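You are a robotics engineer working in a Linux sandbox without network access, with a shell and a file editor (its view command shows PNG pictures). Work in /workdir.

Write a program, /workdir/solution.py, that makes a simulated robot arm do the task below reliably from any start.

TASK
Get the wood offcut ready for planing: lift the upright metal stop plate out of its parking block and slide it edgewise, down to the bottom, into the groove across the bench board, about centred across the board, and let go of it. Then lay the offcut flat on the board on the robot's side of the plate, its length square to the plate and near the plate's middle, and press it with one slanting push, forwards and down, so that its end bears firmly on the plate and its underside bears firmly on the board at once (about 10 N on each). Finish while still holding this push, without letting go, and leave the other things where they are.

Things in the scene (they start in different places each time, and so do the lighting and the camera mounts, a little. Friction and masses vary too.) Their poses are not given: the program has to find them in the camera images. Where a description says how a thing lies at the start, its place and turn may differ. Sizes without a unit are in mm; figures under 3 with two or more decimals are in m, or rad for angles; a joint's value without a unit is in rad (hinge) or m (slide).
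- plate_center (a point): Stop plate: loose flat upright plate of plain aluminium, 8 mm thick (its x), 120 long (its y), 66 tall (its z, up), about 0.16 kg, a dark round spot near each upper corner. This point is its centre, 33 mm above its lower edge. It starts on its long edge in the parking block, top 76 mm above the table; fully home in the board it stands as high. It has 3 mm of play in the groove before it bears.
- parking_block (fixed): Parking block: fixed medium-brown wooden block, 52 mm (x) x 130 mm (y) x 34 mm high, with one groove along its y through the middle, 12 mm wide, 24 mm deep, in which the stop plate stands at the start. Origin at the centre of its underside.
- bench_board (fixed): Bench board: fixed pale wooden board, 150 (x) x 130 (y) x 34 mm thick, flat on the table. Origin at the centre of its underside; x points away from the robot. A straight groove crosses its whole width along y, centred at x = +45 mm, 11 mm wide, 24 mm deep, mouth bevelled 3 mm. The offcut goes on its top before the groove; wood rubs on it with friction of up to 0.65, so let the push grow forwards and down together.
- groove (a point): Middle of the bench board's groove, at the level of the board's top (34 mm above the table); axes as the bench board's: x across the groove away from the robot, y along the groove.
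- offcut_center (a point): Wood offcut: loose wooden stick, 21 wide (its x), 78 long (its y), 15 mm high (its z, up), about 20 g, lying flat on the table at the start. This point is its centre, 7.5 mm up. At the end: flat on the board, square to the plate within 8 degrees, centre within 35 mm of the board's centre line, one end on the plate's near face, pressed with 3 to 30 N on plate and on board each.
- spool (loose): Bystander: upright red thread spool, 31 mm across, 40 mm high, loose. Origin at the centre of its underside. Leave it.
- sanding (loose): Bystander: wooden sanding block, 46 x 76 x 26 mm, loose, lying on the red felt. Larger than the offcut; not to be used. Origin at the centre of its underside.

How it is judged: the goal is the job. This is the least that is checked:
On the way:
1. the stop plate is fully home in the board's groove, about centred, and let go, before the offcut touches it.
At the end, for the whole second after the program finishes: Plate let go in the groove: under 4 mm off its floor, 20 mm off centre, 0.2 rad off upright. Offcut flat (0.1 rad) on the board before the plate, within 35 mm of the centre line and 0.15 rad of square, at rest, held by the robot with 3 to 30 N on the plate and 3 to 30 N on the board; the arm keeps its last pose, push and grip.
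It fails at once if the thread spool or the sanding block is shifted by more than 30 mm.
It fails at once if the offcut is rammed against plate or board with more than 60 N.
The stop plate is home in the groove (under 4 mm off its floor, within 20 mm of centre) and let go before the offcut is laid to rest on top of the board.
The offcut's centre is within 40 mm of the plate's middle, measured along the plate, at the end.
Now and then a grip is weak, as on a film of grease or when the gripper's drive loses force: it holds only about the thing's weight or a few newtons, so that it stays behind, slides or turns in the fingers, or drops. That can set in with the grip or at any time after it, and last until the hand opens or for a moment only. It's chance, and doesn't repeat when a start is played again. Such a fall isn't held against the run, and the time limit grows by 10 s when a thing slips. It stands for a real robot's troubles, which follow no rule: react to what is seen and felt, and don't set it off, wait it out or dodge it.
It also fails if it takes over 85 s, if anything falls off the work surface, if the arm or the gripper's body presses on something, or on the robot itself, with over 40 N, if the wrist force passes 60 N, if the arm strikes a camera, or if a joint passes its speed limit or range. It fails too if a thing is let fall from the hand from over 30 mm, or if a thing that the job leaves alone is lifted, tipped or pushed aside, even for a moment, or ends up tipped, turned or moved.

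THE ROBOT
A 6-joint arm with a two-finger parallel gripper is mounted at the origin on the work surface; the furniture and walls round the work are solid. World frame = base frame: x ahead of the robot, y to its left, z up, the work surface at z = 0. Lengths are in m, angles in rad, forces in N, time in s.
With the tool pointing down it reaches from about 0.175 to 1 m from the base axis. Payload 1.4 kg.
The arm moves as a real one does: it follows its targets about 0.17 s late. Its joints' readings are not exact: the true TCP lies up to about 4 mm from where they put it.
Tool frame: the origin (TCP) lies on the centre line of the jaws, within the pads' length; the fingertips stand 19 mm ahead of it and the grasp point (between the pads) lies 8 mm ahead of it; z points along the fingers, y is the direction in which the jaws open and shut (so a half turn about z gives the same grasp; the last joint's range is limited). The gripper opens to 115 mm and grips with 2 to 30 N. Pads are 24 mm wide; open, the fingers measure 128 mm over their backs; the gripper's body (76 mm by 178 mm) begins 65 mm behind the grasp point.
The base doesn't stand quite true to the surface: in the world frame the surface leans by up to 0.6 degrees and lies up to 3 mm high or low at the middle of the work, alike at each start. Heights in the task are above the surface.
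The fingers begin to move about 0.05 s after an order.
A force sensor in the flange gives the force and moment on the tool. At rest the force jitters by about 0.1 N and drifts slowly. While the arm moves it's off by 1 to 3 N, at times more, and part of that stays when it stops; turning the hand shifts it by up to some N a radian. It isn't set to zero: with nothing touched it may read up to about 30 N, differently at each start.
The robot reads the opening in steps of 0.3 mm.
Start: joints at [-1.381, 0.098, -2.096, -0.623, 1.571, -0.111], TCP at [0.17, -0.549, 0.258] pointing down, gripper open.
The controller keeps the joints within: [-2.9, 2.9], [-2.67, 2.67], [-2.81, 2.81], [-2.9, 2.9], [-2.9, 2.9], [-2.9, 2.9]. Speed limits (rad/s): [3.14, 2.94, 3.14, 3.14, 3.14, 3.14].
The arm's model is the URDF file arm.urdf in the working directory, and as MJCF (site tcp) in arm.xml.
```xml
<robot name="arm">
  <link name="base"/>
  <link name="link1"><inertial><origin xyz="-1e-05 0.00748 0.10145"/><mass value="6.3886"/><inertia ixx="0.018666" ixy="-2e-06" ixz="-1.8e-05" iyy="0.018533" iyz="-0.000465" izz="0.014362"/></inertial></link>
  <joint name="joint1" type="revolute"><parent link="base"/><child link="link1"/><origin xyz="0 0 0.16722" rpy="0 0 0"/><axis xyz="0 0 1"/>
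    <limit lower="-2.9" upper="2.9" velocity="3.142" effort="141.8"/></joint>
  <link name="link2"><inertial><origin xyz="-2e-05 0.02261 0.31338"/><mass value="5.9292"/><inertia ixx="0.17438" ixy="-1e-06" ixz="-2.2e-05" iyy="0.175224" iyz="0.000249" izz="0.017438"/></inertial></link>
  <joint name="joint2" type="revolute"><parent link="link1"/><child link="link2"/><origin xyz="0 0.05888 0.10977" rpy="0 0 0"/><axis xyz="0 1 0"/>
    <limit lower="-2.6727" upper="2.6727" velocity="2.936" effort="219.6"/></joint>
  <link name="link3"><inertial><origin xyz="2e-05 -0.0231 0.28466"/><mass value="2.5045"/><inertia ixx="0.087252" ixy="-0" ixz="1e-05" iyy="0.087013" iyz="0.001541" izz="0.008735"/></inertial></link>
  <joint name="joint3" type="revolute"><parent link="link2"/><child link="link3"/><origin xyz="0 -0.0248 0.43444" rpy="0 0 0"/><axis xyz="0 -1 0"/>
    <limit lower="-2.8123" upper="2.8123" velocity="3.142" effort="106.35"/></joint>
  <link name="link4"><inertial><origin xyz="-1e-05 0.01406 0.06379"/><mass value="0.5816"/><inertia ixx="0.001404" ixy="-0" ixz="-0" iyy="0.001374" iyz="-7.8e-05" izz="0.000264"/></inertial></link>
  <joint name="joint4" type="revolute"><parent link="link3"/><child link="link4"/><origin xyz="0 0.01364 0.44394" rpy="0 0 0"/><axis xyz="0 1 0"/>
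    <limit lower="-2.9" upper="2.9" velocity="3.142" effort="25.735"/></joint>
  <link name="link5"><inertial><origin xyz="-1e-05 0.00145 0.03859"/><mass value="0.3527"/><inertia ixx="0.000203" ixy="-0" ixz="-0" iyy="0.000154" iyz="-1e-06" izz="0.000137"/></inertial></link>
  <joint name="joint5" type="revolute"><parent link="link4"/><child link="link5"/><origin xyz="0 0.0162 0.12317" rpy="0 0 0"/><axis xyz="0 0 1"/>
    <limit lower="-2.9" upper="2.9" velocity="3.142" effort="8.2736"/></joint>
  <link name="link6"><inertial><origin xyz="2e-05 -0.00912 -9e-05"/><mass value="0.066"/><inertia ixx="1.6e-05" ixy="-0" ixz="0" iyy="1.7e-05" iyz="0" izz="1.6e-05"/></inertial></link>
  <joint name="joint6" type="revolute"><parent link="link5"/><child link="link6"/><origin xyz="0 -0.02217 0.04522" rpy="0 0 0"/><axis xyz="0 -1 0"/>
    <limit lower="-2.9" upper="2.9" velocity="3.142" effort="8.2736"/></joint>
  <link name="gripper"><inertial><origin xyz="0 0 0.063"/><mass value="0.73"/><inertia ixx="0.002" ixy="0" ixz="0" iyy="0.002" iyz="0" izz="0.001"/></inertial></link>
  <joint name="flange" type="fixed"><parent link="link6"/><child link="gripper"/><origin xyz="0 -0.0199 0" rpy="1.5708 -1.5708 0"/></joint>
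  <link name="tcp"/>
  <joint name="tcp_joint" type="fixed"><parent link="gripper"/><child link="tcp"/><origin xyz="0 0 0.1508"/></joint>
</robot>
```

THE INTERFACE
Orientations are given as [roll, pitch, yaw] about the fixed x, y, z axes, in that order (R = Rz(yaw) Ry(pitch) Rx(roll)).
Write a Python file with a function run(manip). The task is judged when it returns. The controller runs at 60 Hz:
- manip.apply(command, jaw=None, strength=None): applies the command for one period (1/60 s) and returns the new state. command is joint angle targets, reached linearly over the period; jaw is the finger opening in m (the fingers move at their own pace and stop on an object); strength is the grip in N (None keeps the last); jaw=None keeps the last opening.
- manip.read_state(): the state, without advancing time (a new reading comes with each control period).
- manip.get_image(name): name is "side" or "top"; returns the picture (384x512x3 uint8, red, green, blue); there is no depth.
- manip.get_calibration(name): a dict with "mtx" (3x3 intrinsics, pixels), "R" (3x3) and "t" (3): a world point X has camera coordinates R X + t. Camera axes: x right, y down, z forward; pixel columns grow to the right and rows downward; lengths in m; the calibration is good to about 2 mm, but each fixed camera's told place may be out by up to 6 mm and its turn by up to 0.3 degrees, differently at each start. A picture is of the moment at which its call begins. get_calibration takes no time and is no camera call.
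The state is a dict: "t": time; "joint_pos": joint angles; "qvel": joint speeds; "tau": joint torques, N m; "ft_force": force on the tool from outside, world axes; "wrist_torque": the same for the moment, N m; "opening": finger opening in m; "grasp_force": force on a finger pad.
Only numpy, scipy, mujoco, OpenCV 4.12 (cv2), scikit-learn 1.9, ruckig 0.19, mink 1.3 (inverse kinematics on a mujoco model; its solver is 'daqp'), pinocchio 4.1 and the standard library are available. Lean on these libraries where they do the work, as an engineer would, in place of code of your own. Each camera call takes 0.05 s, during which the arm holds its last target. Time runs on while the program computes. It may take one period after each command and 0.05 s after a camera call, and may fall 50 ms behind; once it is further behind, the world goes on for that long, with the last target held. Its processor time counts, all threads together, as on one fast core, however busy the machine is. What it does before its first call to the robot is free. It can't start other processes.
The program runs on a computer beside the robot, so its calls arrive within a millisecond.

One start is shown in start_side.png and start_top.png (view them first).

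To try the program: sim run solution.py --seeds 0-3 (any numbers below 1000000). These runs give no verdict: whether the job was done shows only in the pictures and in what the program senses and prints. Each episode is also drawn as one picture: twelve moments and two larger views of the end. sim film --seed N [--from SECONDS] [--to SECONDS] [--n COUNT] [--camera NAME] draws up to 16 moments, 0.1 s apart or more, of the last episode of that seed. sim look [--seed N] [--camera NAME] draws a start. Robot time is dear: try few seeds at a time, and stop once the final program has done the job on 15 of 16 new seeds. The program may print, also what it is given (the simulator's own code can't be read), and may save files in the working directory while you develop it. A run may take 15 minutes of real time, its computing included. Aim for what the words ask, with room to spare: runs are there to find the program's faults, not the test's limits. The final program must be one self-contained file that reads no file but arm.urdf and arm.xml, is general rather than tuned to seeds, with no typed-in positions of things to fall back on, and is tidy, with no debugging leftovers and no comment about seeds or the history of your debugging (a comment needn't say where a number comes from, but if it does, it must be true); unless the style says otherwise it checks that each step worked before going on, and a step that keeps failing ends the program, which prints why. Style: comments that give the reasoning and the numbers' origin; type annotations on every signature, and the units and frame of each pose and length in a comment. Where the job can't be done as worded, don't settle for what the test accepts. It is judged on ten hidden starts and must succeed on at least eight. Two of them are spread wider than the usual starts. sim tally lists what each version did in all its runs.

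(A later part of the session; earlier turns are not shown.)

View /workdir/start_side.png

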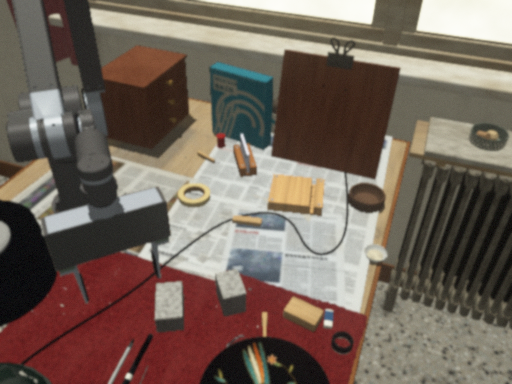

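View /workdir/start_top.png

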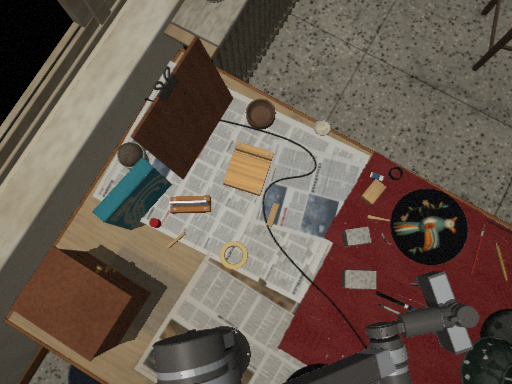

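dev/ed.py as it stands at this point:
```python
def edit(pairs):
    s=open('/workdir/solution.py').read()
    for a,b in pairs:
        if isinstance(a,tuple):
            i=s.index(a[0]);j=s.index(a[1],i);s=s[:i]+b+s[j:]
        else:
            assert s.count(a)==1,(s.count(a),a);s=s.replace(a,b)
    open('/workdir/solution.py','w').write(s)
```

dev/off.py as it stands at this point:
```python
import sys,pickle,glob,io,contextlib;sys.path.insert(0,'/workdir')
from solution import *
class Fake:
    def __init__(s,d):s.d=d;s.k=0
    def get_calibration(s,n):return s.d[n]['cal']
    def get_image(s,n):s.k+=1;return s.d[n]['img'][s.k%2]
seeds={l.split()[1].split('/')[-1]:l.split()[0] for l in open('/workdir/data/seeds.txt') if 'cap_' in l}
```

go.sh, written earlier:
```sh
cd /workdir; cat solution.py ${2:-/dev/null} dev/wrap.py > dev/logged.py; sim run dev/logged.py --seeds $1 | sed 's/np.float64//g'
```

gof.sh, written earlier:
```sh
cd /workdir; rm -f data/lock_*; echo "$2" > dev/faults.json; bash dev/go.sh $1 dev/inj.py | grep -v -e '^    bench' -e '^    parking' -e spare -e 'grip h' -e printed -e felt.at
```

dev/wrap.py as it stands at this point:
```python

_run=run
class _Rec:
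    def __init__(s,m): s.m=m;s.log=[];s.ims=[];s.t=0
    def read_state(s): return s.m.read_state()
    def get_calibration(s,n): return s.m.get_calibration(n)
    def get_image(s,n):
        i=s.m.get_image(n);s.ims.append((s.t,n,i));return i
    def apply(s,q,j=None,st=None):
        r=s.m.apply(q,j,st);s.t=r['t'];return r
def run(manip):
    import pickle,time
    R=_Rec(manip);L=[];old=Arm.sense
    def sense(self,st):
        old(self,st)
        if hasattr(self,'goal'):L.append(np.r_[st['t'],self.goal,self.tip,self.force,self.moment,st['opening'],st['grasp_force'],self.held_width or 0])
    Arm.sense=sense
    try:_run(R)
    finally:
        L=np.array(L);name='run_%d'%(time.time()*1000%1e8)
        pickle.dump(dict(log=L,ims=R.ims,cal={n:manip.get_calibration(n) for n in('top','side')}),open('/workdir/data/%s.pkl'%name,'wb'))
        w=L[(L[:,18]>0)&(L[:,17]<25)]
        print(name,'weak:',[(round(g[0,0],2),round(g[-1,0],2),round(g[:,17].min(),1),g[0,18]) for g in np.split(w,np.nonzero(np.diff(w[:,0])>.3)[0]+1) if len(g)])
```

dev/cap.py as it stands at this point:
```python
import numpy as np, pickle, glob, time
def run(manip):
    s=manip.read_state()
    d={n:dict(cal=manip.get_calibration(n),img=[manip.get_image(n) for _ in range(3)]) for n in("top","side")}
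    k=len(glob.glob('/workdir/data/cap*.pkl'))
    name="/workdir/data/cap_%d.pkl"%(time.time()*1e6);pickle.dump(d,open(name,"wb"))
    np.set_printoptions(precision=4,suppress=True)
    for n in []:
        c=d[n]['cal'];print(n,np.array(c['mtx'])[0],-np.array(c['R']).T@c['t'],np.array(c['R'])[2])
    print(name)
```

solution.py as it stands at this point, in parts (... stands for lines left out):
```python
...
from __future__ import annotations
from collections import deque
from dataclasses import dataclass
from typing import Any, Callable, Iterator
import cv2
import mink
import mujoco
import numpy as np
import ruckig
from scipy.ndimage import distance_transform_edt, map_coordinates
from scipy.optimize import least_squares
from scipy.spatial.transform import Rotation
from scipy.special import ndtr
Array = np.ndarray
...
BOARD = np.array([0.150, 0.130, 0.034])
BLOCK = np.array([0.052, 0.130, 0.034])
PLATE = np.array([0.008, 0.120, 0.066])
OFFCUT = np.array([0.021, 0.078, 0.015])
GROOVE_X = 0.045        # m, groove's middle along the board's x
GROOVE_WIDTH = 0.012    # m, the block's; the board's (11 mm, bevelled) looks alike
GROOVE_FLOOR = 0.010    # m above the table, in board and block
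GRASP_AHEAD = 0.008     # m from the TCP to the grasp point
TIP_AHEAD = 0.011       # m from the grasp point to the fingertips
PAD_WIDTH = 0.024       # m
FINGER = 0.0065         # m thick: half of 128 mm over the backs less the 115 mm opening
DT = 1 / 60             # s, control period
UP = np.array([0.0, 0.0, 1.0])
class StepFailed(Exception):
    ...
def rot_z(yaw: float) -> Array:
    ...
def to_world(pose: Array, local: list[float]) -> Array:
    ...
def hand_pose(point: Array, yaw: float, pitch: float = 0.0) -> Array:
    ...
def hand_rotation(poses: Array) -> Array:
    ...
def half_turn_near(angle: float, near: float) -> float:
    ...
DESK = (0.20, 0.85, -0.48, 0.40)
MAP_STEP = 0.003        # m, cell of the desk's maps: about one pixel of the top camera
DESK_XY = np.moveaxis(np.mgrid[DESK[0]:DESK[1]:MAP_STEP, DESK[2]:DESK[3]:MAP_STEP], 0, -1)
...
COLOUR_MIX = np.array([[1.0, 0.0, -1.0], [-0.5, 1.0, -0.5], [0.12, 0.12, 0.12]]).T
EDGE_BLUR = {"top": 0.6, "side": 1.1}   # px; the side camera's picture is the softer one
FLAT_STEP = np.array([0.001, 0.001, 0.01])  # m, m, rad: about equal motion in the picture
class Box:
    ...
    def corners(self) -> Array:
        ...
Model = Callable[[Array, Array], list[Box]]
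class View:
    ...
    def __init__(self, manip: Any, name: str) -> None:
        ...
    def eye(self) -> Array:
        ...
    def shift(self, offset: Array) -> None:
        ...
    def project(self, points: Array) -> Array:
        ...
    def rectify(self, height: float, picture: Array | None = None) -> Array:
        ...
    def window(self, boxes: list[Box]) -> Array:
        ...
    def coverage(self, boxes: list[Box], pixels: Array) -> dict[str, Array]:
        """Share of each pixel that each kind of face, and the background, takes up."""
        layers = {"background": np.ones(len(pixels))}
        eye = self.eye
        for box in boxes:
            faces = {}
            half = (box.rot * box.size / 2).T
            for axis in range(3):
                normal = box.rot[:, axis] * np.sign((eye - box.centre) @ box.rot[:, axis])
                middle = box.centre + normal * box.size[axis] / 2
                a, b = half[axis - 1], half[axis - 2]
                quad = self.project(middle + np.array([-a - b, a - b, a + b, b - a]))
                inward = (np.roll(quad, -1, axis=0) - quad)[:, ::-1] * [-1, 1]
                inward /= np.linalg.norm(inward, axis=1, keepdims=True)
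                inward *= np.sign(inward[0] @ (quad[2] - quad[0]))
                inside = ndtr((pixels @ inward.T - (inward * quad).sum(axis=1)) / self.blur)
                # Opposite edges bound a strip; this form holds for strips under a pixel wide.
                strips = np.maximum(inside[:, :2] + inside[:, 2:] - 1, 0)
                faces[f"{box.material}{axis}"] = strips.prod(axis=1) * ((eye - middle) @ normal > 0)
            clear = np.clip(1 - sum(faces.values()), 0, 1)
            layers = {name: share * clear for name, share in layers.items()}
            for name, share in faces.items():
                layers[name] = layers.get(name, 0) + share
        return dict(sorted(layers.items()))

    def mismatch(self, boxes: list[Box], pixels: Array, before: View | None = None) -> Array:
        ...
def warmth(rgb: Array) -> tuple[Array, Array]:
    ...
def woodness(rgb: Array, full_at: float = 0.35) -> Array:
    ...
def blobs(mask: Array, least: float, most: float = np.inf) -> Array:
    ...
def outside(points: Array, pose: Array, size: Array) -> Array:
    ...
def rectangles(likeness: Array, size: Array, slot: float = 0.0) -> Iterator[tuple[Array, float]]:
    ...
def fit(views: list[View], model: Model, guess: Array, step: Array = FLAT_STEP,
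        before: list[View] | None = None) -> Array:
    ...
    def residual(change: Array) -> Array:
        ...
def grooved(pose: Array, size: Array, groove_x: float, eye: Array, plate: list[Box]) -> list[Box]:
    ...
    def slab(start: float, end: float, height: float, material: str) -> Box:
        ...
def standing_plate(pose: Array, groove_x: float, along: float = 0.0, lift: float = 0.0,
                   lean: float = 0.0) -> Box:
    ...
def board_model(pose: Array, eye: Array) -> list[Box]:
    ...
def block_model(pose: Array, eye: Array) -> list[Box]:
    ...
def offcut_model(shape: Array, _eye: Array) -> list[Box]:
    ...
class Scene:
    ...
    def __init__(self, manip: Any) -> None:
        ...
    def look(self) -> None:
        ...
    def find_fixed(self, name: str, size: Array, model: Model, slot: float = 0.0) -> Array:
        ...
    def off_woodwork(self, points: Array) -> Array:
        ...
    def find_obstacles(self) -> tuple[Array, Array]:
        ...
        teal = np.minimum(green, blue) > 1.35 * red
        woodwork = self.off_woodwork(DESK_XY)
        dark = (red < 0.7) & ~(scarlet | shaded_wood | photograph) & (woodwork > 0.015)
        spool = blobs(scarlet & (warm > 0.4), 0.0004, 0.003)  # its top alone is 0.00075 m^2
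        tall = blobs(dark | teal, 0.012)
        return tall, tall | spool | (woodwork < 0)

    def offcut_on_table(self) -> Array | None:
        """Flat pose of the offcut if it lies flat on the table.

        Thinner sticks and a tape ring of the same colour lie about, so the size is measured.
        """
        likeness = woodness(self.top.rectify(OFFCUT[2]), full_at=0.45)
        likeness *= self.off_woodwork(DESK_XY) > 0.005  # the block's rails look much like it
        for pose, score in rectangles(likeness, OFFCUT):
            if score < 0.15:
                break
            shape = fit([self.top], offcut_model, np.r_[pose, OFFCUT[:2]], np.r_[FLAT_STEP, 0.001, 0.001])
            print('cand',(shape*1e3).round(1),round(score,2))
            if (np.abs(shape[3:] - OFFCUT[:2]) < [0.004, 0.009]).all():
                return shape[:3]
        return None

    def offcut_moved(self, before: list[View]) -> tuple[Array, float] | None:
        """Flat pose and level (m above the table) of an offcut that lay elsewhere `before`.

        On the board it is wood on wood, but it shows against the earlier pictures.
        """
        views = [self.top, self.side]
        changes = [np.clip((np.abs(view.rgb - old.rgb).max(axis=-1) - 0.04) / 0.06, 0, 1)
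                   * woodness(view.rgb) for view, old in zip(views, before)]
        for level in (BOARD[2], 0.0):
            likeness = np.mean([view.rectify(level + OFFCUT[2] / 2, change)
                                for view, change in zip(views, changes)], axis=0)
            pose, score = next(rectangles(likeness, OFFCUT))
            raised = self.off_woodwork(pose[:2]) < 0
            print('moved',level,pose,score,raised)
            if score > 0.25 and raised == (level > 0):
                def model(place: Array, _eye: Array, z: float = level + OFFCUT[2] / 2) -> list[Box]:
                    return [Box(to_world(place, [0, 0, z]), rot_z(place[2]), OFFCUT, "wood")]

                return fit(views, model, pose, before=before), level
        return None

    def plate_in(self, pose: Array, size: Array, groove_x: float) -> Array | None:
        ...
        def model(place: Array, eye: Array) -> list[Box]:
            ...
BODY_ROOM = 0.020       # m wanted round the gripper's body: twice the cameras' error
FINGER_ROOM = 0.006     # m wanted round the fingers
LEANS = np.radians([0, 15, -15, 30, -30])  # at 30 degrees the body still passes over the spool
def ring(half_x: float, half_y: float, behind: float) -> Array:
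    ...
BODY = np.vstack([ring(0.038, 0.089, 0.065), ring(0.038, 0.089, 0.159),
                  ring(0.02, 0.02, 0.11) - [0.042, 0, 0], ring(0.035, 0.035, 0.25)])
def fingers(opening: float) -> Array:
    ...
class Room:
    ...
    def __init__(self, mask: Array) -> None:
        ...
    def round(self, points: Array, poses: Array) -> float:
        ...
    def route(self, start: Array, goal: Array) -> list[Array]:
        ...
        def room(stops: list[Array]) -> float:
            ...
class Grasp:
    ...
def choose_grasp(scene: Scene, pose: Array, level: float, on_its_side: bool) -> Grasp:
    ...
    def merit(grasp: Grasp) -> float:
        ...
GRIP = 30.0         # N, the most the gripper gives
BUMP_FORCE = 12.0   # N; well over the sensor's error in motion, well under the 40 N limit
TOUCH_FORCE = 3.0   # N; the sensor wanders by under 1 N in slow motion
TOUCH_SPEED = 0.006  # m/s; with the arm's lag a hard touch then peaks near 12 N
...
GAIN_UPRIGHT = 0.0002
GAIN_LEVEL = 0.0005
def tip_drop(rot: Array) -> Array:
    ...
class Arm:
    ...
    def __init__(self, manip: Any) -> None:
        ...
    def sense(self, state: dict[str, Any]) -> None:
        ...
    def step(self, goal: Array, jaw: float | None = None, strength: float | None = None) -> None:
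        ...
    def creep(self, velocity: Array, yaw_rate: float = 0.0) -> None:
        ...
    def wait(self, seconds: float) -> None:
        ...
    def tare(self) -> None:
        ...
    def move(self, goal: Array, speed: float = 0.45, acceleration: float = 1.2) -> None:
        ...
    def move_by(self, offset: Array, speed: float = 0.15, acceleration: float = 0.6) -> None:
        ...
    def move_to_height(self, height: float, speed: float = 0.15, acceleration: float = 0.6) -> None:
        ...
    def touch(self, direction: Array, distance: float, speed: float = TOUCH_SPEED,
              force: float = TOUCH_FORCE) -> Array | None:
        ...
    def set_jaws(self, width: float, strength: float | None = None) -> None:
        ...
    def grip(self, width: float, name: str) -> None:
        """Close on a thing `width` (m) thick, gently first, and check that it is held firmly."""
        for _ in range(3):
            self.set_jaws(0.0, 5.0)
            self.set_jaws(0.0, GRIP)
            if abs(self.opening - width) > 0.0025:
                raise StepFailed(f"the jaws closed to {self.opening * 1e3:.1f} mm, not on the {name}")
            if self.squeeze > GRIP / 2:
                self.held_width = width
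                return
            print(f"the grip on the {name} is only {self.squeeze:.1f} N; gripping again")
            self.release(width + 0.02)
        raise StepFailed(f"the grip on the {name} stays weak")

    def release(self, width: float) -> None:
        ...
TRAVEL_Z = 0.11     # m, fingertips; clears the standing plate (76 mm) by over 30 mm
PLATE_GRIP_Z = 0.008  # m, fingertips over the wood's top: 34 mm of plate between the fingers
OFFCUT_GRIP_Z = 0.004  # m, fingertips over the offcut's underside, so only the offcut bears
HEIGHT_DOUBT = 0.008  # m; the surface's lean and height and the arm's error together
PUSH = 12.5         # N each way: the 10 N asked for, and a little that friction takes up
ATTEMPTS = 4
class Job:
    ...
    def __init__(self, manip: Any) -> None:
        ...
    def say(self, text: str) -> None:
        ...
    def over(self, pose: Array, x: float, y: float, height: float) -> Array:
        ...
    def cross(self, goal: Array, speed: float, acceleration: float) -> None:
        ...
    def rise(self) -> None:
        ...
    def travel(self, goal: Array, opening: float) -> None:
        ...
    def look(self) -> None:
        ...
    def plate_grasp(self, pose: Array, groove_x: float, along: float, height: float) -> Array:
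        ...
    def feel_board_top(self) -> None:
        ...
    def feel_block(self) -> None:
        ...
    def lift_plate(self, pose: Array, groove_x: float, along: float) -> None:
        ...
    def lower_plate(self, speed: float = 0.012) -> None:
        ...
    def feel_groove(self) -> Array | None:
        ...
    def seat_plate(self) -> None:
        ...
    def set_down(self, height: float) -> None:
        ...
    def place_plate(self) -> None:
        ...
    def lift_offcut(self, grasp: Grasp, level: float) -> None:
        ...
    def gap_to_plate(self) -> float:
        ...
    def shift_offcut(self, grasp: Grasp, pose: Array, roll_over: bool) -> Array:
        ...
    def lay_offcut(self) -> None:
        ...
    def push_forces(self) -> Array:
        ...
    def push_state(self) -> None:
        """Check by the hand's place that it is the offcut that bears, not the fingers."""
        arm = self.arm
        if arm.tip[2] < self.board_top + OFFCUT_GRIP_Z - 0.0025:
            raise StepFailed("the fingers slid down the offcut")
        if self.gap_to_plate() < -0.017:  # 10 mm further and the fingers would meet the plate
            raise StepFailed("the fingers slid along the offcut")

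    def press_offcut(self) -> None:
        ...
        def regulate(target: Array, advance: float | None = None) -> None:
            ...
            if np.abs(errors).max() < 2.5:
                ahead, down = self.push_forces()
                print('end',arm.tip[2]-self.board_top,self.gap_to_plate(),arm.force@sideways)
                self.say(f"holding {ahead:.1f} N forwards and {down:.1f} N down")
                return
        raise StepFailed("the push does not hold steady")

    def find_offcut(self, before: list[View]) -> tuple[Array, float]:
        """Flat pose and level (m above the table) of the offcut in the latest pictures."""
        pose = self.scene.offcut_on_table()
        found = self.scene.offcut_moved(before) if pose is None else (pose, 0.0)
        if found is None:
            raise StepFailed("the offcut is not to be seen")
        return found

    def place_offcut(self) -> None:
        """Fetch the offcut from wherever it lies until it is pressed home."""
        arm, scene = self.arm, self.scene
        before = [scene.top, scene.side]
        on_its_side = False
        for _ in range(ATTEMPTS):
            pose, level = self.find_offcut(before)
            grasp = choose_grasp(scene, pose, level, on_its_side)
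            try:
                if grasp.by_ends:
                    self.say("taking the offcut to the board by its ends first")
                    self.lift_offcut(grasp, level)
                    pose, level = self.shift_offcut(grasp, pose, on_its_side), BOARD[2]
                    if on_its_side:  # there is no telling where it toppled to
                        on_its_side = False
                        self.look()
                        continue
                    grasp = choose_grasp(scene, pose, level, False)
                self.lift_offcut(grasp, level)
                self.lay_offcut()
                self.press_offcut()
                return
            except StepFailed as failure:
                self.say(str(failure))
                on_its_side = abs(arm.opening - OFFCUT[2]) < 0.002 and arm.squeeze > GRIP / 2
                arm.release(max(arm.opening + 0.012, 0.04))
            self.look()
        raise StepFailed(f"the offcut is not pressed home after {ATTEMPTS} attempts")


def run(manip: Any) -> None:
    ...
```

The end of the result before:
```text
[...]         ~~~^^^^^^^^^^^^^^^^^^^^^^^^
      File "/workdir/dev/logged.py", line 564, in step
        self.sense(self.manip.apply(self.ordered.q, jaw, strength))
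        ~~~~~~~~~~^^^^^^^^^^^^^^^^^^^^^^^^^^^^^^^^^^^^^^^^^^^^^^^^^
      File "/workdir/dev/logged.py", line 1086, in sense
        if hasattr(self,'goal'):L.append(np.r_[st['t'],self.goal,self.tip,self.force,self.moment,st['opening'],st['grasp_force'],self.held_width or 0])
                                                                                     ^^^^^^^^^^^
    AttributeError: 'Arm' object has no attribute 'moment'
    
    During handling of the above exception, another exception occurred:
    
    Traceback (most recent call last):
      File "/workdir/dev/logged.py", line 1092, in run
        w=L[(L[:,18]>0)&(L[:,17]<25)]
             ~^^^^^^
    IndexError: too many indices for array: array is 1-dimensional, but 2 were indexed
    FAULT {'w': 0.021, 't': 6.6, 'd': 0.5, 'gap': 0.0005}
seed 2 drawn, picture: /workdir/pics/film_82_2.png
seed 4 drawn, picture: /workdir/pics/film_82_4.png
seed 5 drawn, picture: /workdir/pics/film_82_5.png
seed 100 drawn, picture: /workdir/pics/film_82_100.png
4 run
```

```bash
cd /workdir; sed -i "s/self.goal,self.tip,self.force,self.moment/self.goal,0,self.tip,self.force,0,0,self.twist/" dev/wrap.py; bash dev/go.sh 136,125,137,105 | grep -v -e '^    bench' -e '^    parking' -e spare -e printed -e felt.at | cut -c1-200
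```

```text
seed 136: ran (56.57 s, 0.83 s of it while the program computed)
  peaks (forces smoothed over 0.04 s; joint_speed as a share of its limit): {'wrist_N': 19.45, 'joint_speed': 0.71}
    plate grasp 0.0 0.26286927716316166
     10.5 s  parking block felt -8.1 mm from where it is seen
    plate grasp 0.0 0.26286927716316166
    stopped 0.007430012138503958 [-0.99738526  0.40488679  5.06368825] 0.00025154229705970366
    walls 0.0024508749505746732
     22.2 s  groove felt +0.6 mm from the aim
    plate_in [ 0.00464027 -0.00356658  0.01887737] 175 0.0 0.9880037
     25.6 s  plate seen +4.6 mm off centre, -3.6 mm up
    cand [  521.5    90.4 -1288.5    21.2    78.6] 0.85
    grasp Grasp(pose=array([ 0.52345147,  0.08369564,  0.        , -1.28845114,  0.52359878]), opening=(0.1), by_ends=True) 0.9510789755170094
     25.6 s  taking the offcut to the board by its ends first
    table 0.0009853170379519969
    grasp Grasp(pose=array([ 0.56090545, -0.1022595 ,  0.        , -0.37252316,  0.        ]), opening=(0.046), by_ends=False) 1.0
    table 0.00012956610956216946
    laid 0.0039173868454430785
    bear 52.4667 [5.53943335 6.42611411]
    end 0.0037630265604176732 -0.0017271118990293821 0.14462834976867997
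     55.3 s  holding 12.5 N forwards and 14.4 N down
    run_19408670 weak: []
seed 125: ran (59.2 s, 0.78 s of it while the program computed)
  peaks (forces smoothed over 0.04 s; joint_speed as a share of its limit): {'wrist_N': 17.12, 'joint_speed': 0.62}
    plate grasp 0.0 0.29463487628024887
     10.7 s  parking block felt +2.1 mm from where it is seen
    plate grasp 0.0 0.29463487628024887
    stopped 0.007166438475882164 [0.24237297 0.4713875  5.10574816] 0.003926068490599954
    walls 0.0029240081126758167
     24.8 s  groove felt -3.2 mm from the aim
    plate_in [-0.00230545  0.00020268  0.00546079] 208 0.026813012 0.99117976
     28.2 s  plate seen -2.3 mm off centre, +0.2 mm up
    cand [514.  127.6 821.   20.1  77.3] 0.92
    grasp Grasp(pose=array([ 0.51398034,  0.12758   ,  0.        ,  0.82102509, -0.26179939]), opening=(0.1), by_ends=True) 1.0
     28.2 s  taking the offcut to the board by its ends first
    table 0.00240668370056955
    grasp Grasp(pose=array([ 0.59682541, -0.1714723 ,  0.        , -0.34897446,  0.        ]), opening=(0.046), by_ends=False) 1.0
    table 0.00014539518883825014
    laid 0.0039193568964104725
    bear 55.1 [5.78657575 6.15022036]
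    end 0.003767085828803911 -0.0017528635204328291 -0.0933625243493651
     57.9 s  holding 12.5 N forwards and 12.8 N down
    run_19407201 weak: []
seed 137: ran (47.81 s, 0.86 s of it while the program computed)
  peaks (forces smoothed over 0.04 s; joint_speed as a share of its limit): {'wrist_N': 20.72, 'joint_speed': 0.65}
    plate grasp 0.2617993877991494 0.030152668223209642
    detour 0.018252410598212445 0.02 0.02
     11.3 s  parking block felt +0.5 mm from where it is seen
    plate grasp 0.2617993877991494 0.030152668223209642
    detour 0.014047532296505919 0.02 0.02
    stopped 0.005296824892039705 [-0.91472883  0.31311027  5.90996531] 0.0009779546834793873
    walls 0.0026869051169097673
     23.8 s  groove felt +1.2 mm from the aim
    plate_in [-0.00665798 -0.00189594 -0.00563874] 188 0.0022641497 0.98966515
     27.1 s  plate seen -6.7 mm off centre, -1.9 mm up
    cand [ 416.1 -279.4 1109.2   22.2   78.6] 0.96
    grasp Grasp(pose=array([ 0.4160719 , -0.27942366,  0.        , -0.46156906,  0.        ]), opening=(0.046), by_ends=False) 1.0
    table -0.000671187770133596
    laid 0.0039247362492392385
    bear 41.9083 [7.47321413 8.70963863]
    end 0.00376518946321424 -0.0008058572837771963 0.0423250721829044
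     46.5 s  holding 10.9 N forwards and 13.6 N down
    run_19402382 weak: []
seed 105: ran (57.53 s, 0.85 s of it while the program computed)
  peaks (forces smoothed over 0.04 s; joint_speed as a share of its limit): {'wrist_N': 18.73, 'joint_speed': 0.61}
    plate grasp 0.0 0.3179960408485589
     10.6 s  parking block felt -3.1 mm from where it is seen
    plate grasp 0.0 0.3179960408485589
    stopped 0.007430070813693644 [-0.25314234  0.279158    4.46977081] 0.003625138307706832
    walls 0.0021112569628139338
     22.6 s  groove felt -1.2 mm from the aim
    plate_in [-0.0048153   0.00069695  0.00131249] 207 0.00016746069 0.98812294
     26.1 s  plate seen -4.8 mm off centre, +0.7 mm up
    cand [536.7  46.2 704.3  20.3  77.2] 0.88
    grasp Grasp(pose=array([0.53665856, 0.04622308, 0.        , 0.70429039, 0.        ]), opening=(0.1), by_ends=True) 1.0
     26.1 s  taking the offcut to the board by its ends first
    table 0.002302454311474543
    the grip on the offcut is only 9.5 N; gripping again
    grasp Grasp(pose=array([ 0.57967699, -0.16106433,  0.        , -0.2559369 ,  0.        ]), opening=(0.046), by_ends=False) 1.0
    table 0.00014896177050793824
    laid 0.003925940223741563
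    bear 53.4333 [4.78556334 6.12531087]
    end 0.0037813209393864275 -0.001857629739998902 0.06758904423216172
     56.2 s  holding 12.4 N forwards and 14.1 N down
    run_19407855 weak: []
seed 105 drawn, picture: /workdir/pics/film_86_105.png
seed 125 drawn, picture: /workdir/pics/film_86_125.png
seed 136 drawn, picture: /workdir/pics/film_86_136.png
seed 137 drawn, picture: /workdir/pics/film_86_137.png
4 run
```

View /workdir/pics/film_86_136.png

```bash
cd /workdir; bash dev/gof.sh 2,4,5,100 '[{"roll":1},{"w":0.021,"t":1.45,"d":0.3},{"w":0.021,"t":2.2,"d":0.3},{"w":0.021,"t":6.6,"d":0.9,"gap":0.0005}]' | grep -v -e 'plate grasp' -e walls -e plate_in -e stopped.0| cut -c1-200
```

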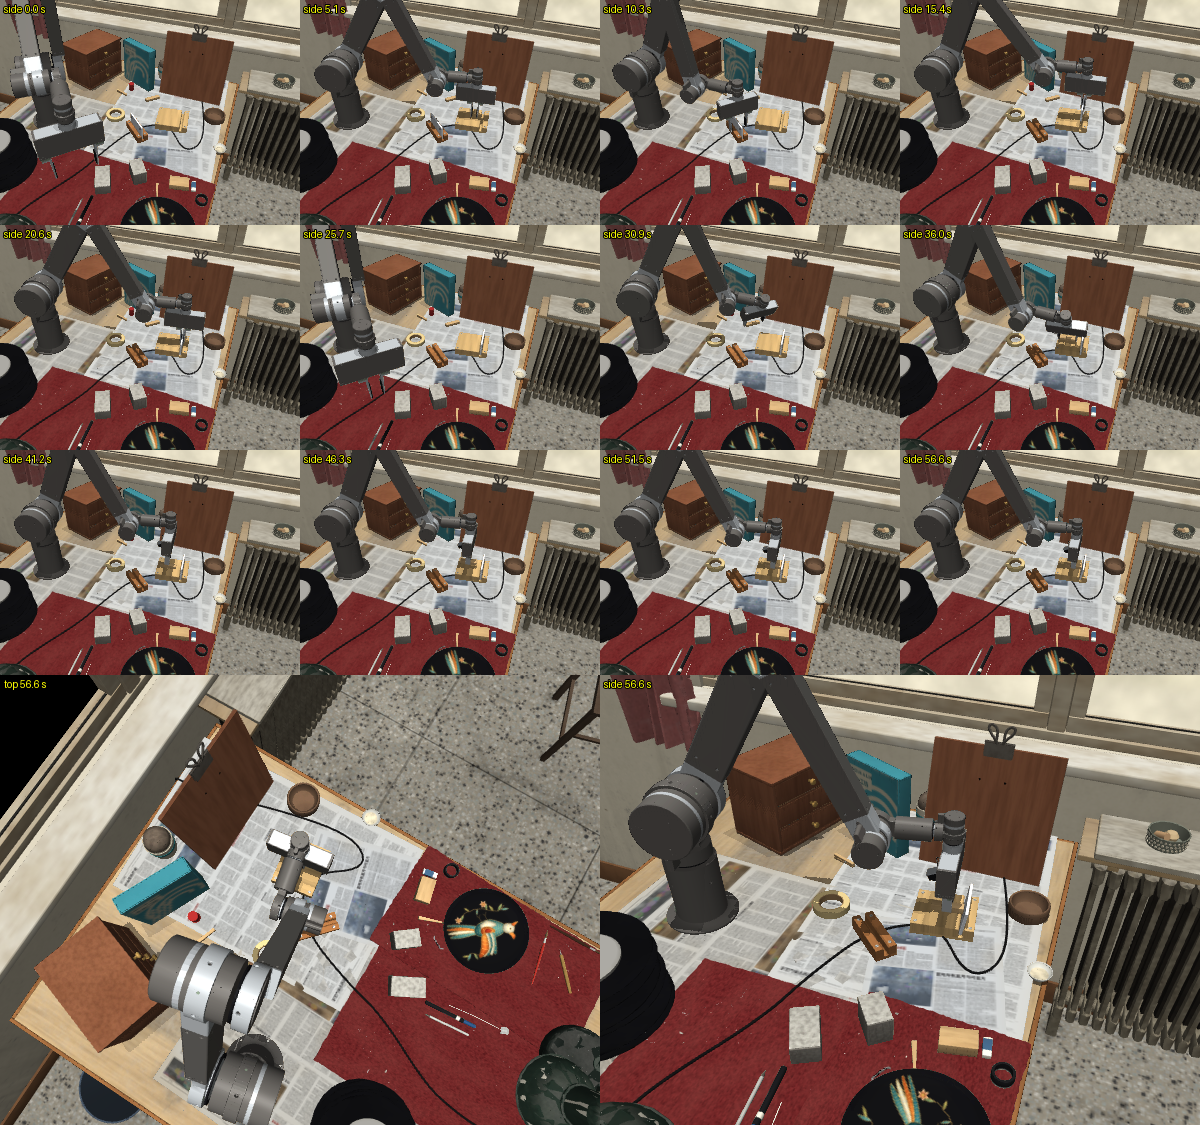

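```text
seed 2: ran (43.96 s, 0.82 s of it while the program computed)
  peaks (forces smoothed over 0.04 s; joint_speed as a share of its limit): {'wrist_N': 19.23, 'joint_speed': 0.67}
    FAULT {'w': 0.021, 't': 2.2, 'd': 0.3}
     10.5 s  parking block felt -4.6 mm from where it is seen
     21.6 s  groove felt -0.9 mm from the aim
     25.0 s  plate seen -2.1 mm off centre, -1.1 mm up
    cand [ 488.4   26.  1284.3   19.3   78.9] 0.81
    grasp Grasp(pose=array([ 0.48839795,  0.02604426,  0.        , -0.28653417,  0.        ]), opening=(0.046), by_ends=False) 1.0
    table 0.00181412124375643
    inject at 34.4583 [ 0.58564496 -0.13870966  0.05288255]
     35.5 s  it has moved in the fingers; easing it flat
    laid 0.004041128889921114
    bear 39.8583 [5.85390363 6.88107082]
    end 0.003879478344416834 -0.001073518532235182 -0.3257428279905974
     42.7 s  holding 12.6 N forwards and 14.5 N down
    run_19447989 weak: [((14.62), (14.66), (17.1), (0.008)), ((34.52), (34.86), (0.0), (0.021)), ((35.48), (36.46), (1.8), (0.021))]
seed 4: ran (58.31 s, 1.01 s of it while the program computed)
  peaks (forces smoothed over 0.04 s; joint_speed as a share of its limit): {'wrist_N': 17.43, 'joint_speed': 0.6}
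    FAULT {'w': 0.021, 't': 1.45, 'd': 0.3}
     11.0 s  parking block felt +1.6 mm from where it is seen
     22.8 s  groove felt +1.4 mm from the aim
     26.2 s  plate seen -3.4 mm off centre, -3.2 mm up
    cand [ 419.3 -226.9 -711.8   21.    78.2] 0.9
    grasp Grasp(pose=array([ 0.41931999, -0.22691801,  0.        ,  0.8589755 ,  0.        ]), opening=(0.046), by_ends=False) 1.0
    table 0.0009280985708192708
    inject at 35.3167 [ 0.46610573 -0.21904753  0.05568862]
     35.8 s  the hand is empty: the thing slipped out
    cand [  494.6  -224.1 -1078.9    21.5    78.4] 0.89
    grasp Grasp(pose=array([ 0.49458649, -0.2240592 ,  0.        ,  0.49187911,  0.        ]), opening=(0.046), by_ends=False) 1.0
    table 0.0005459569494799706
    the grip on the offcut is only 8.7 N; gripping again
    laid 0.004209208751714058
    bear 54.2083 [5.73494474 5.35134989]
    end 0.004051111851371719 6.17133628254482e-05 -0.19625131996287082
     57.0 s  holding 12.8 N forwards and 12.6 N down
    run_19451634 weak: [((35.38), (35.78), (0.0), (0.021))]
seed 5: ran (46.43 s, 0.83 s of it while the program computed)
  peaks (forces smoothed over 0.04 s; joint_speed as a share of its limit): {'wrist_N': 18.02, 'joint_speed': 0.58}
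    FAULT {'w': 0.021, 't': 6.6, 'd': 0.9, 'gap': 0.0005}
     10.8 s  parking block felt -1.6 mm from where it is seen
     23.0 s  groove felt +1.7 mm from the aim
     26.3 s  plate seen +2.3 mm off centre, -1.0 mm up
    cand [ 441.7 -143.7 1202.5   19.8   78.1] 0.96
    grasp Grasp(pose=array([ 0.44173906, -0.14373544,  0.        , -0.36829341,  0.        ]), opening=(0.046), by_ends=False) 1.0
    table 0.001604934920361083
    laid 0.003938654771195579
    inject at 39.9 [ 0.60414328 -0.25490581  0.03618711]
    bear 42.3333 [5.5160256  6.41761309]
    end 0.0035221004102767434 -0.005863828565407708 0.1272609031435861
     45.1 s  holding 12.6 N forwards and 13.1 N down
    run_19445509 weak: [((39.97), (40.87), (0.0), (0.021))]
seed 100: stopped at 47.28 s: the force at the wrist passed 60 N (47.28 s, 1.12 s of it while the program computed)
  peaks (forces smoothed over 0.04 s; joint_speed as a share of its limit): {'wrist_N': 60.11, 'joint_speed': 0.71}
    FAULT {'roll': 1}
     10.9 s  parking block felt +4.3 mm from where it is seen
     24.1 s  groove felt -3.7 mm from the aim
     27.4 s  plate seen -0.4 mm off centre, -3.6 mm up
    cand [  397.6  -220.3 -1103.     20.4    79. ] 0.85
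    grasp Grasp(pose=array([ 0.39761911, -0.22034592,  0.        , -1.10296276,  0.52359878]), opening=(0.1), by_ends=True) 1.0
     27.4 s  taking the offcut to the board by its ends first
    table 0.0007641544784593064
     39.7 s  injected roll
    cand [ 497.  -469.6 -574.2   45.7   47.8] 0.63
    cand [ 698.9 -408.9 -499.5   19.5  104. ] 0.59
    cand [ 670.1 -453.8 -498.    23.8  122.6] 0.56
    cand [ 621.7  386.5 1077.4   15.7  111.6] 0.53
    cand [  294.1    -6.3 -1299.9    19.6    71.7] 0.52
    grasp Grasp(pose=array([ 0.29410144, -0.00626068,  0.        ,  0.27084966,  0.        ]), opening=(0.046), by_ends=False) 1.0
    table 0.0035600443114498677
seed 2 drawn, picture: /workdir/pics/film_90_2.png
seed 4 drawn, picture: /workdir/pics/film_90_4.png
seed 5 drawn, picture: /workdir/pics/film_90_5.png
seed 100 drawn, picture: /workdir/pics/film_90_100.png
4 run
```

```bash
cd /workdir; python - <<'E'
import sys;sys.path.insert(0,'dev')
from ed import edit
edit([
(('    def offcut_on_table','    def offcut_moved'),'''    def offcut_on_table(self, near: Array | None = None) -> Array | None:
        """Flat pose of the offcut if it lies flat on the table, and by the flat pose `near`.

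        Thinner sticks and a tape ring of the same colour lie about, so a candidate must
        measure right and look like a plain block of wood on a plain ground.
        """
        top = self.top
        likeness = woodness(top.rectify(OFFCUT[2]), full_at=0.45)
        likeness *= self.off_woodwork(DESK_XY) > 0.005  # the block's rails look much like it
        best, least = None, 0.35
        for pose, score in rectangles(likeness, OFFCUT):
            if score < 0.15 or (near is not None and np.linalg.norm(pose[:2] - near[:2]) > 0.04):
                continue
            shape = fit([top], offcut_model, np.r_[pose, OFFCUT[:2]], np.r_[FLAT_STEP, 0.001, 0.001])
            boxes = offcut_model(shape, top.eye)
            pixels = top.window(boxes)
            unexplained = np.sum(top.mismatch(boxes, pixels) ** 2) / np.sum(top.mismatch([], pixels) ** 2)
            print('cand',(shape*1e3).round(1),round(score,2),round(unexplained,2))
            if (np.abs(shape[3:] - OFFCUT[:2]) < [0.004, 0.009]).all() and unexplained < least:
                best, least = shape[:3], unexplained
        return best

'''),
(('        """Close on a thing `width`','            if self.squeeze > GRIP / 2'),'''        """Close on a thing `width` (m) thick and check that it is held firmly.

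        Full force waits until the width is right: against something fixed, one finger
        would put twice the grip on the wrist.
        """
        for _ in range(3):
            self.set_jaws(0.0, 5.0)
            deadline = self.now + 1.5
            while self.opening > width + 0.001 and self.now < deadline:
                # Only one finger may be bearing: give way to it.
                self.creep(GAIN_LEVEL * (self.force @ self.rot[:, 1]) * self.rot[:, 1])
            if abs(self.opening - width) > 0.0025:
                raise StepFailed(f"the jaws closed to {self.opening * 1e3:.1f} mm, not on the {name}")
            self.set_jaws(0.0, GRIP)
'''),
('''        if self.gap_to_plate() < -0.017:''','''        if abs(arm.opening - OFFCUT[0]) > 0.0025:
            raise StepFailed("the offcut has turned in the fingers")
        if self.gap_to_plate() < -0.017:'''),
(('    def find_offcut(','            grasp = choose_grasp(scene, pose, level, on_its'),'''    def find_offcut(self, first: Array, before: list[View]) -> tuple[Array, float]:
        """Flat pose and level (m above the table) of the offcut, which was at `first` `before`."""
        pose = self.scene.offcut_on_table(near=first)
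        found = self.scene.offcut_moved(before) if pose is None else (pose, 0.0)
        if found is None:
            raise StepFailed("the offcut is no longer to be seen")
        return found

    def place_offcut(self) -> None:
        """Fetch the offcut from wherever it lies until it is pressed home."""
        arm, scene = self.arm, self.scene
        first, before = scene.offcut_on_table(), [scene.top, scene.side]
        if first is None:
            raise StepFailed("the offcut is not to be seen")
        on_its_side = False
        for attempt in range(ATTEMPTS):
            pose, level = self.find_offcut(first, before) if attempt else (first, 0.0)
'''),
('< 0.002 and arm.squeeze > GRIP / 2','< 0.002 and arm.squeeze > 0.5'),
])
E
cat > dev/t6.py <<'E'
from off import *
import time,re
rng=np.random.default_rng(0)
good=[];bad=[];syn=[]
for f in sorted(glob.glob('data/cap*.pkl')):
    b=io.StringIO()
    with contextlib.redirect_stdout(b):
        S=Scene(Fake(pickle.load(open(f,'rb'))));t=time.process_time();o=S.offcut_on_table();t=time.process_time()-t
    for l in b.getvalue().splitlines():
        if l[:4]=='cand':
            v=np.array(re.sub(r'[\[\]]',' ',l[5:]).split(),float)
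            if np.linalg.norm(v[:2]-o[:2]*1e3)<3:good.append(v)
            elif abs(v[3]-21)<4 and abs(v[4]-78)<9:bad.append(v)
    # paint the offcut out, then paint one in at a wide place
    top=S.top;bx=offcut_model(np.r_[o,OFFCUT[:2]],0);px=top.window(bx);cov=top.coverage(bx,px);col=np.median(top.rgb[px[:,1],px[:,0]][cov['wood2']>.9],0)
    top.rgb[px[:,1],px[:,0]]=1
    while 1:
        r,a=rng.uniform(.36,.6),np.radians(rng.choice([rng.uniform(12,30),rng.uniform(-48,-33)]));p=np.r_[r*np.cos(a),r*np.sin(a),rng.uniform(-1.57,1.57)]
        if Room(S.low).round(np.zeros((1,3)),hand_pose(np.r_[p[:2],0],0))>.05:break
    bx=offcut_model(np.r_[p,OFFCUT[:2]],0);px=top.window(bx);cov=top.coverage(bx,px)
    top.rgb[px[:,1],px[:,0]]=cov['background'][:,None]*top.rgb[px[:,1],px[:,0]]+(cov['wood2']+.45*(cov['wood0']+cov['wood1']))[:,None]*col
    b=io.StringIO()
    with contextlib.redirect_stdout(b):
        q=S.offcut_on_table()
    ok=q is not None and np.linalg.norm(q[:2]-p[:2])<.005
    if not ok:print('syn',p.round(3),q,[l for l in b.getvalue().splitlines() if np.linalg.norm(np.array(re.sub(r'[\[\]]',' ',l[5:]).split(),float)[:2]-p[:2]*1e3)<30])
    else:
        try:
            with contextlib.redirect_stdout(b):choose_grasp(S,q,0,False)
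        except StepFailed: print('no room',p.round(3))
np.set_printoptions(precision=2,suppress=True)
print(t,len(good),np.sort(np.array(good)[:,-1]));print(np.array(bad))
E
OMP_NUM_THREADS=1 python dev/t6.py
```

```text
syn [ 0.468 -0.369 -0.349] None ['cand [ 463.8 -377.5 -355.6   22.7  101.9] 0.84 0.77']
syn [ 0.263 -0.263 -1.285] None ['cand [  262.8  -263.6 -1281.9    20.9    78.5] 0.73 0.45']
syn [0.328 0.157 1.347] None []
syn [ 0.256 -0.275 -0.219] None ['cand [ 254.7 -280.  -225.6   21.9   90.5] 0.85 0.45']
syn [ 0.397 -0.413  0.27 ] None ['cand [ 394.5 -415.7  221.7   27.2   76.3] 0.83 0.7']
syn [ 0.31  -0.337 -0.266] None ['cand [ 309.8 -335.4 -268.8   22.7   83.2] 0.88 0.66']
syn [ 0.412 -0.378 -1.323] None ['cand [  412.4  -378.3 -1338.4    21.5    75.8] 0.85 0.69']
syn [ 0.41  -0.314 -1.172] None ['cand [  407.1  -315.  -1157.6    21.9    83.4] 0.82 0.47']
syn [ 0.42  -0.382 -0.221] None ['cand [ 419.4 -381.2 -216.1   23.3   83.6] 0.88 0.69']
syn [ 0.381 -0.321 -1.291] None ['cand [  380.7  -321.3 -1281.3    22.3    77.8] 0.87 0.52']
syn [ 0.399 -0.442  0.856] None ['cand [ 398.6 -440.7  861.7   22.2   82.8] 0.63 0.69']
syn [ 0.434 -0.407  0.542] None ['cand [ 433.6 -407.3  542.6   20.9   77.6] 0.92 0.36']
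syn [0.376 0.155 1.452] None ['cand [ 371.7  156.  1433.4   21.6   85.4] 0.56 0.55']
syn [ 0.352  0.135 -0.351] None ['cand [ 345.2  143.1 -358.    39.7   89.6] 0.55 0.69']
syn [ 0.34   0.159 -0.329] None []
syn [ 0.267 -0.285  1.158] None ['cand [ 266.4 -284.2 1165.3   23.    78.3] 0.81 0.62']
syn [ 0.404 -0.344  0.91 ] None ['cand [ 403.8 -342.3  893.9   23.7   79.9] 0.87 0.51']
syn [ 0.27  -0.27  -0.035] None ['cand [ 270.4 -270.3  -40.5   19.8   79.6] 0.66 0.45']
syn [ 0.278 -0.253 -0.548] None ['cand [ 277.7 -252.3 -549.1   21.6   78.4] 0.79 0.35']
syn [0.346 0.159 0.939] None []
syn [ 0.445 -0.396  1.506] None ['cand [ 445.9 -395.6 1521.3   21.4   78.5] 0.94 0.66']
syn [ 0.476 -0.355 -0.075] None ['cand [ 474.9 -362.2  -84.6   22.2   95.3] 0.76 0.65']
syn [ 0.411 -0.391  0.84 ] None ['cand [ 410.8 -391.5  842.5   20.2   77.3] 0.85 0.44']
syn [ 0.369 -0.333 -0.075] None ['cand [ 368.1 -340.8  -59.6   24.8   96.4] 0.85 0.69']
syn [ 0.37  -0.375 -0.431] None ['cand [ 370.  -374.8 -435.7   22.4   78.1] 0.93 0.65']
syn [ 0.31  -0.311  0.038] None ['cand [ 309.9 -316.5   23.9   22.6   90.9] 0.85 0.65']
syn [ 0.278 -0.306  0.669] None ['cand [ 278.6 -305.1  666.2   25.6   84.4] 0.77 0.71']
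syn [ 0.421 -0.364 -1.342] None ['cand [  421.2  -364.9 -1356.     21.3    76.9] 0.86 0.55']
syn [0.337 0.139 1.493] None []
0.2683003990000046 52 [0.02 0.03 0.03 0.03 0.03 0.03 0.03 0.04 0.04 0.04 0.04 0.04 0.04 0.04
 0.04 0.04 0.05 0.05 0.06 0.06 0.07 0.07 0.07 0.08 0.08 0.08 0.08 0.08
 0.09 0.09 0.11 0.11 0.11 0.11 0.11 0.11 0.11 0.12 0.12 0.12 0.14 0.15
 0.17 0.18 0.18 0.18 0.19 0.19 0.2  0.2  0.21 0.23]
[[  295.7     -4.   -1263.6     20.3     71.9      0.51     0.71]
 [  276.4    -33.8    171.      20.4     69.1      0.54     0.64]
 [  294.1     -6.2  -1301.7     19.4     71.3      0.52     0.66]
 [  277.4    -29.2    184.2     21.      70.5      0.53     0.68]
 [  292.8      0.6  -1244.5     21.4     70.7      0.55     0.69]
 [  299.1      1.6  -1258.5     20.2     70.9      0.56     0.68]
 [  296.2     -3.1  -1269.4     20.5     72.1      0.46     0.68]
 [  299.1      1.9  -1318.4     19.7     73.3      0.5      0.69]
 [  293.3      0.3  -1208.      19.1     69.3      0.54     0.67]
 [  296.6     -0.5  -1260.9     20.3     71.7      0.58     0.67]
 [  295.9     -0.9  -1251.2     20.6     70.7      0.61     0.67]
 [  275.8    -34.9    220.4     20.7     71.9      0.58     0.64]
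 [  295.6     -0.6  -1233.3     19.7     71.3      0.57     0.69]
 [  296.7      0.6  -1237.8     20.8     71.2      0.55     0.67]
 [  296.4     -3.   -1288.7     20.      72.2      0.58     0.71]
 [  294.8     -2.5  -1354.2     19.5     72.1      0.45     0.67]]
```

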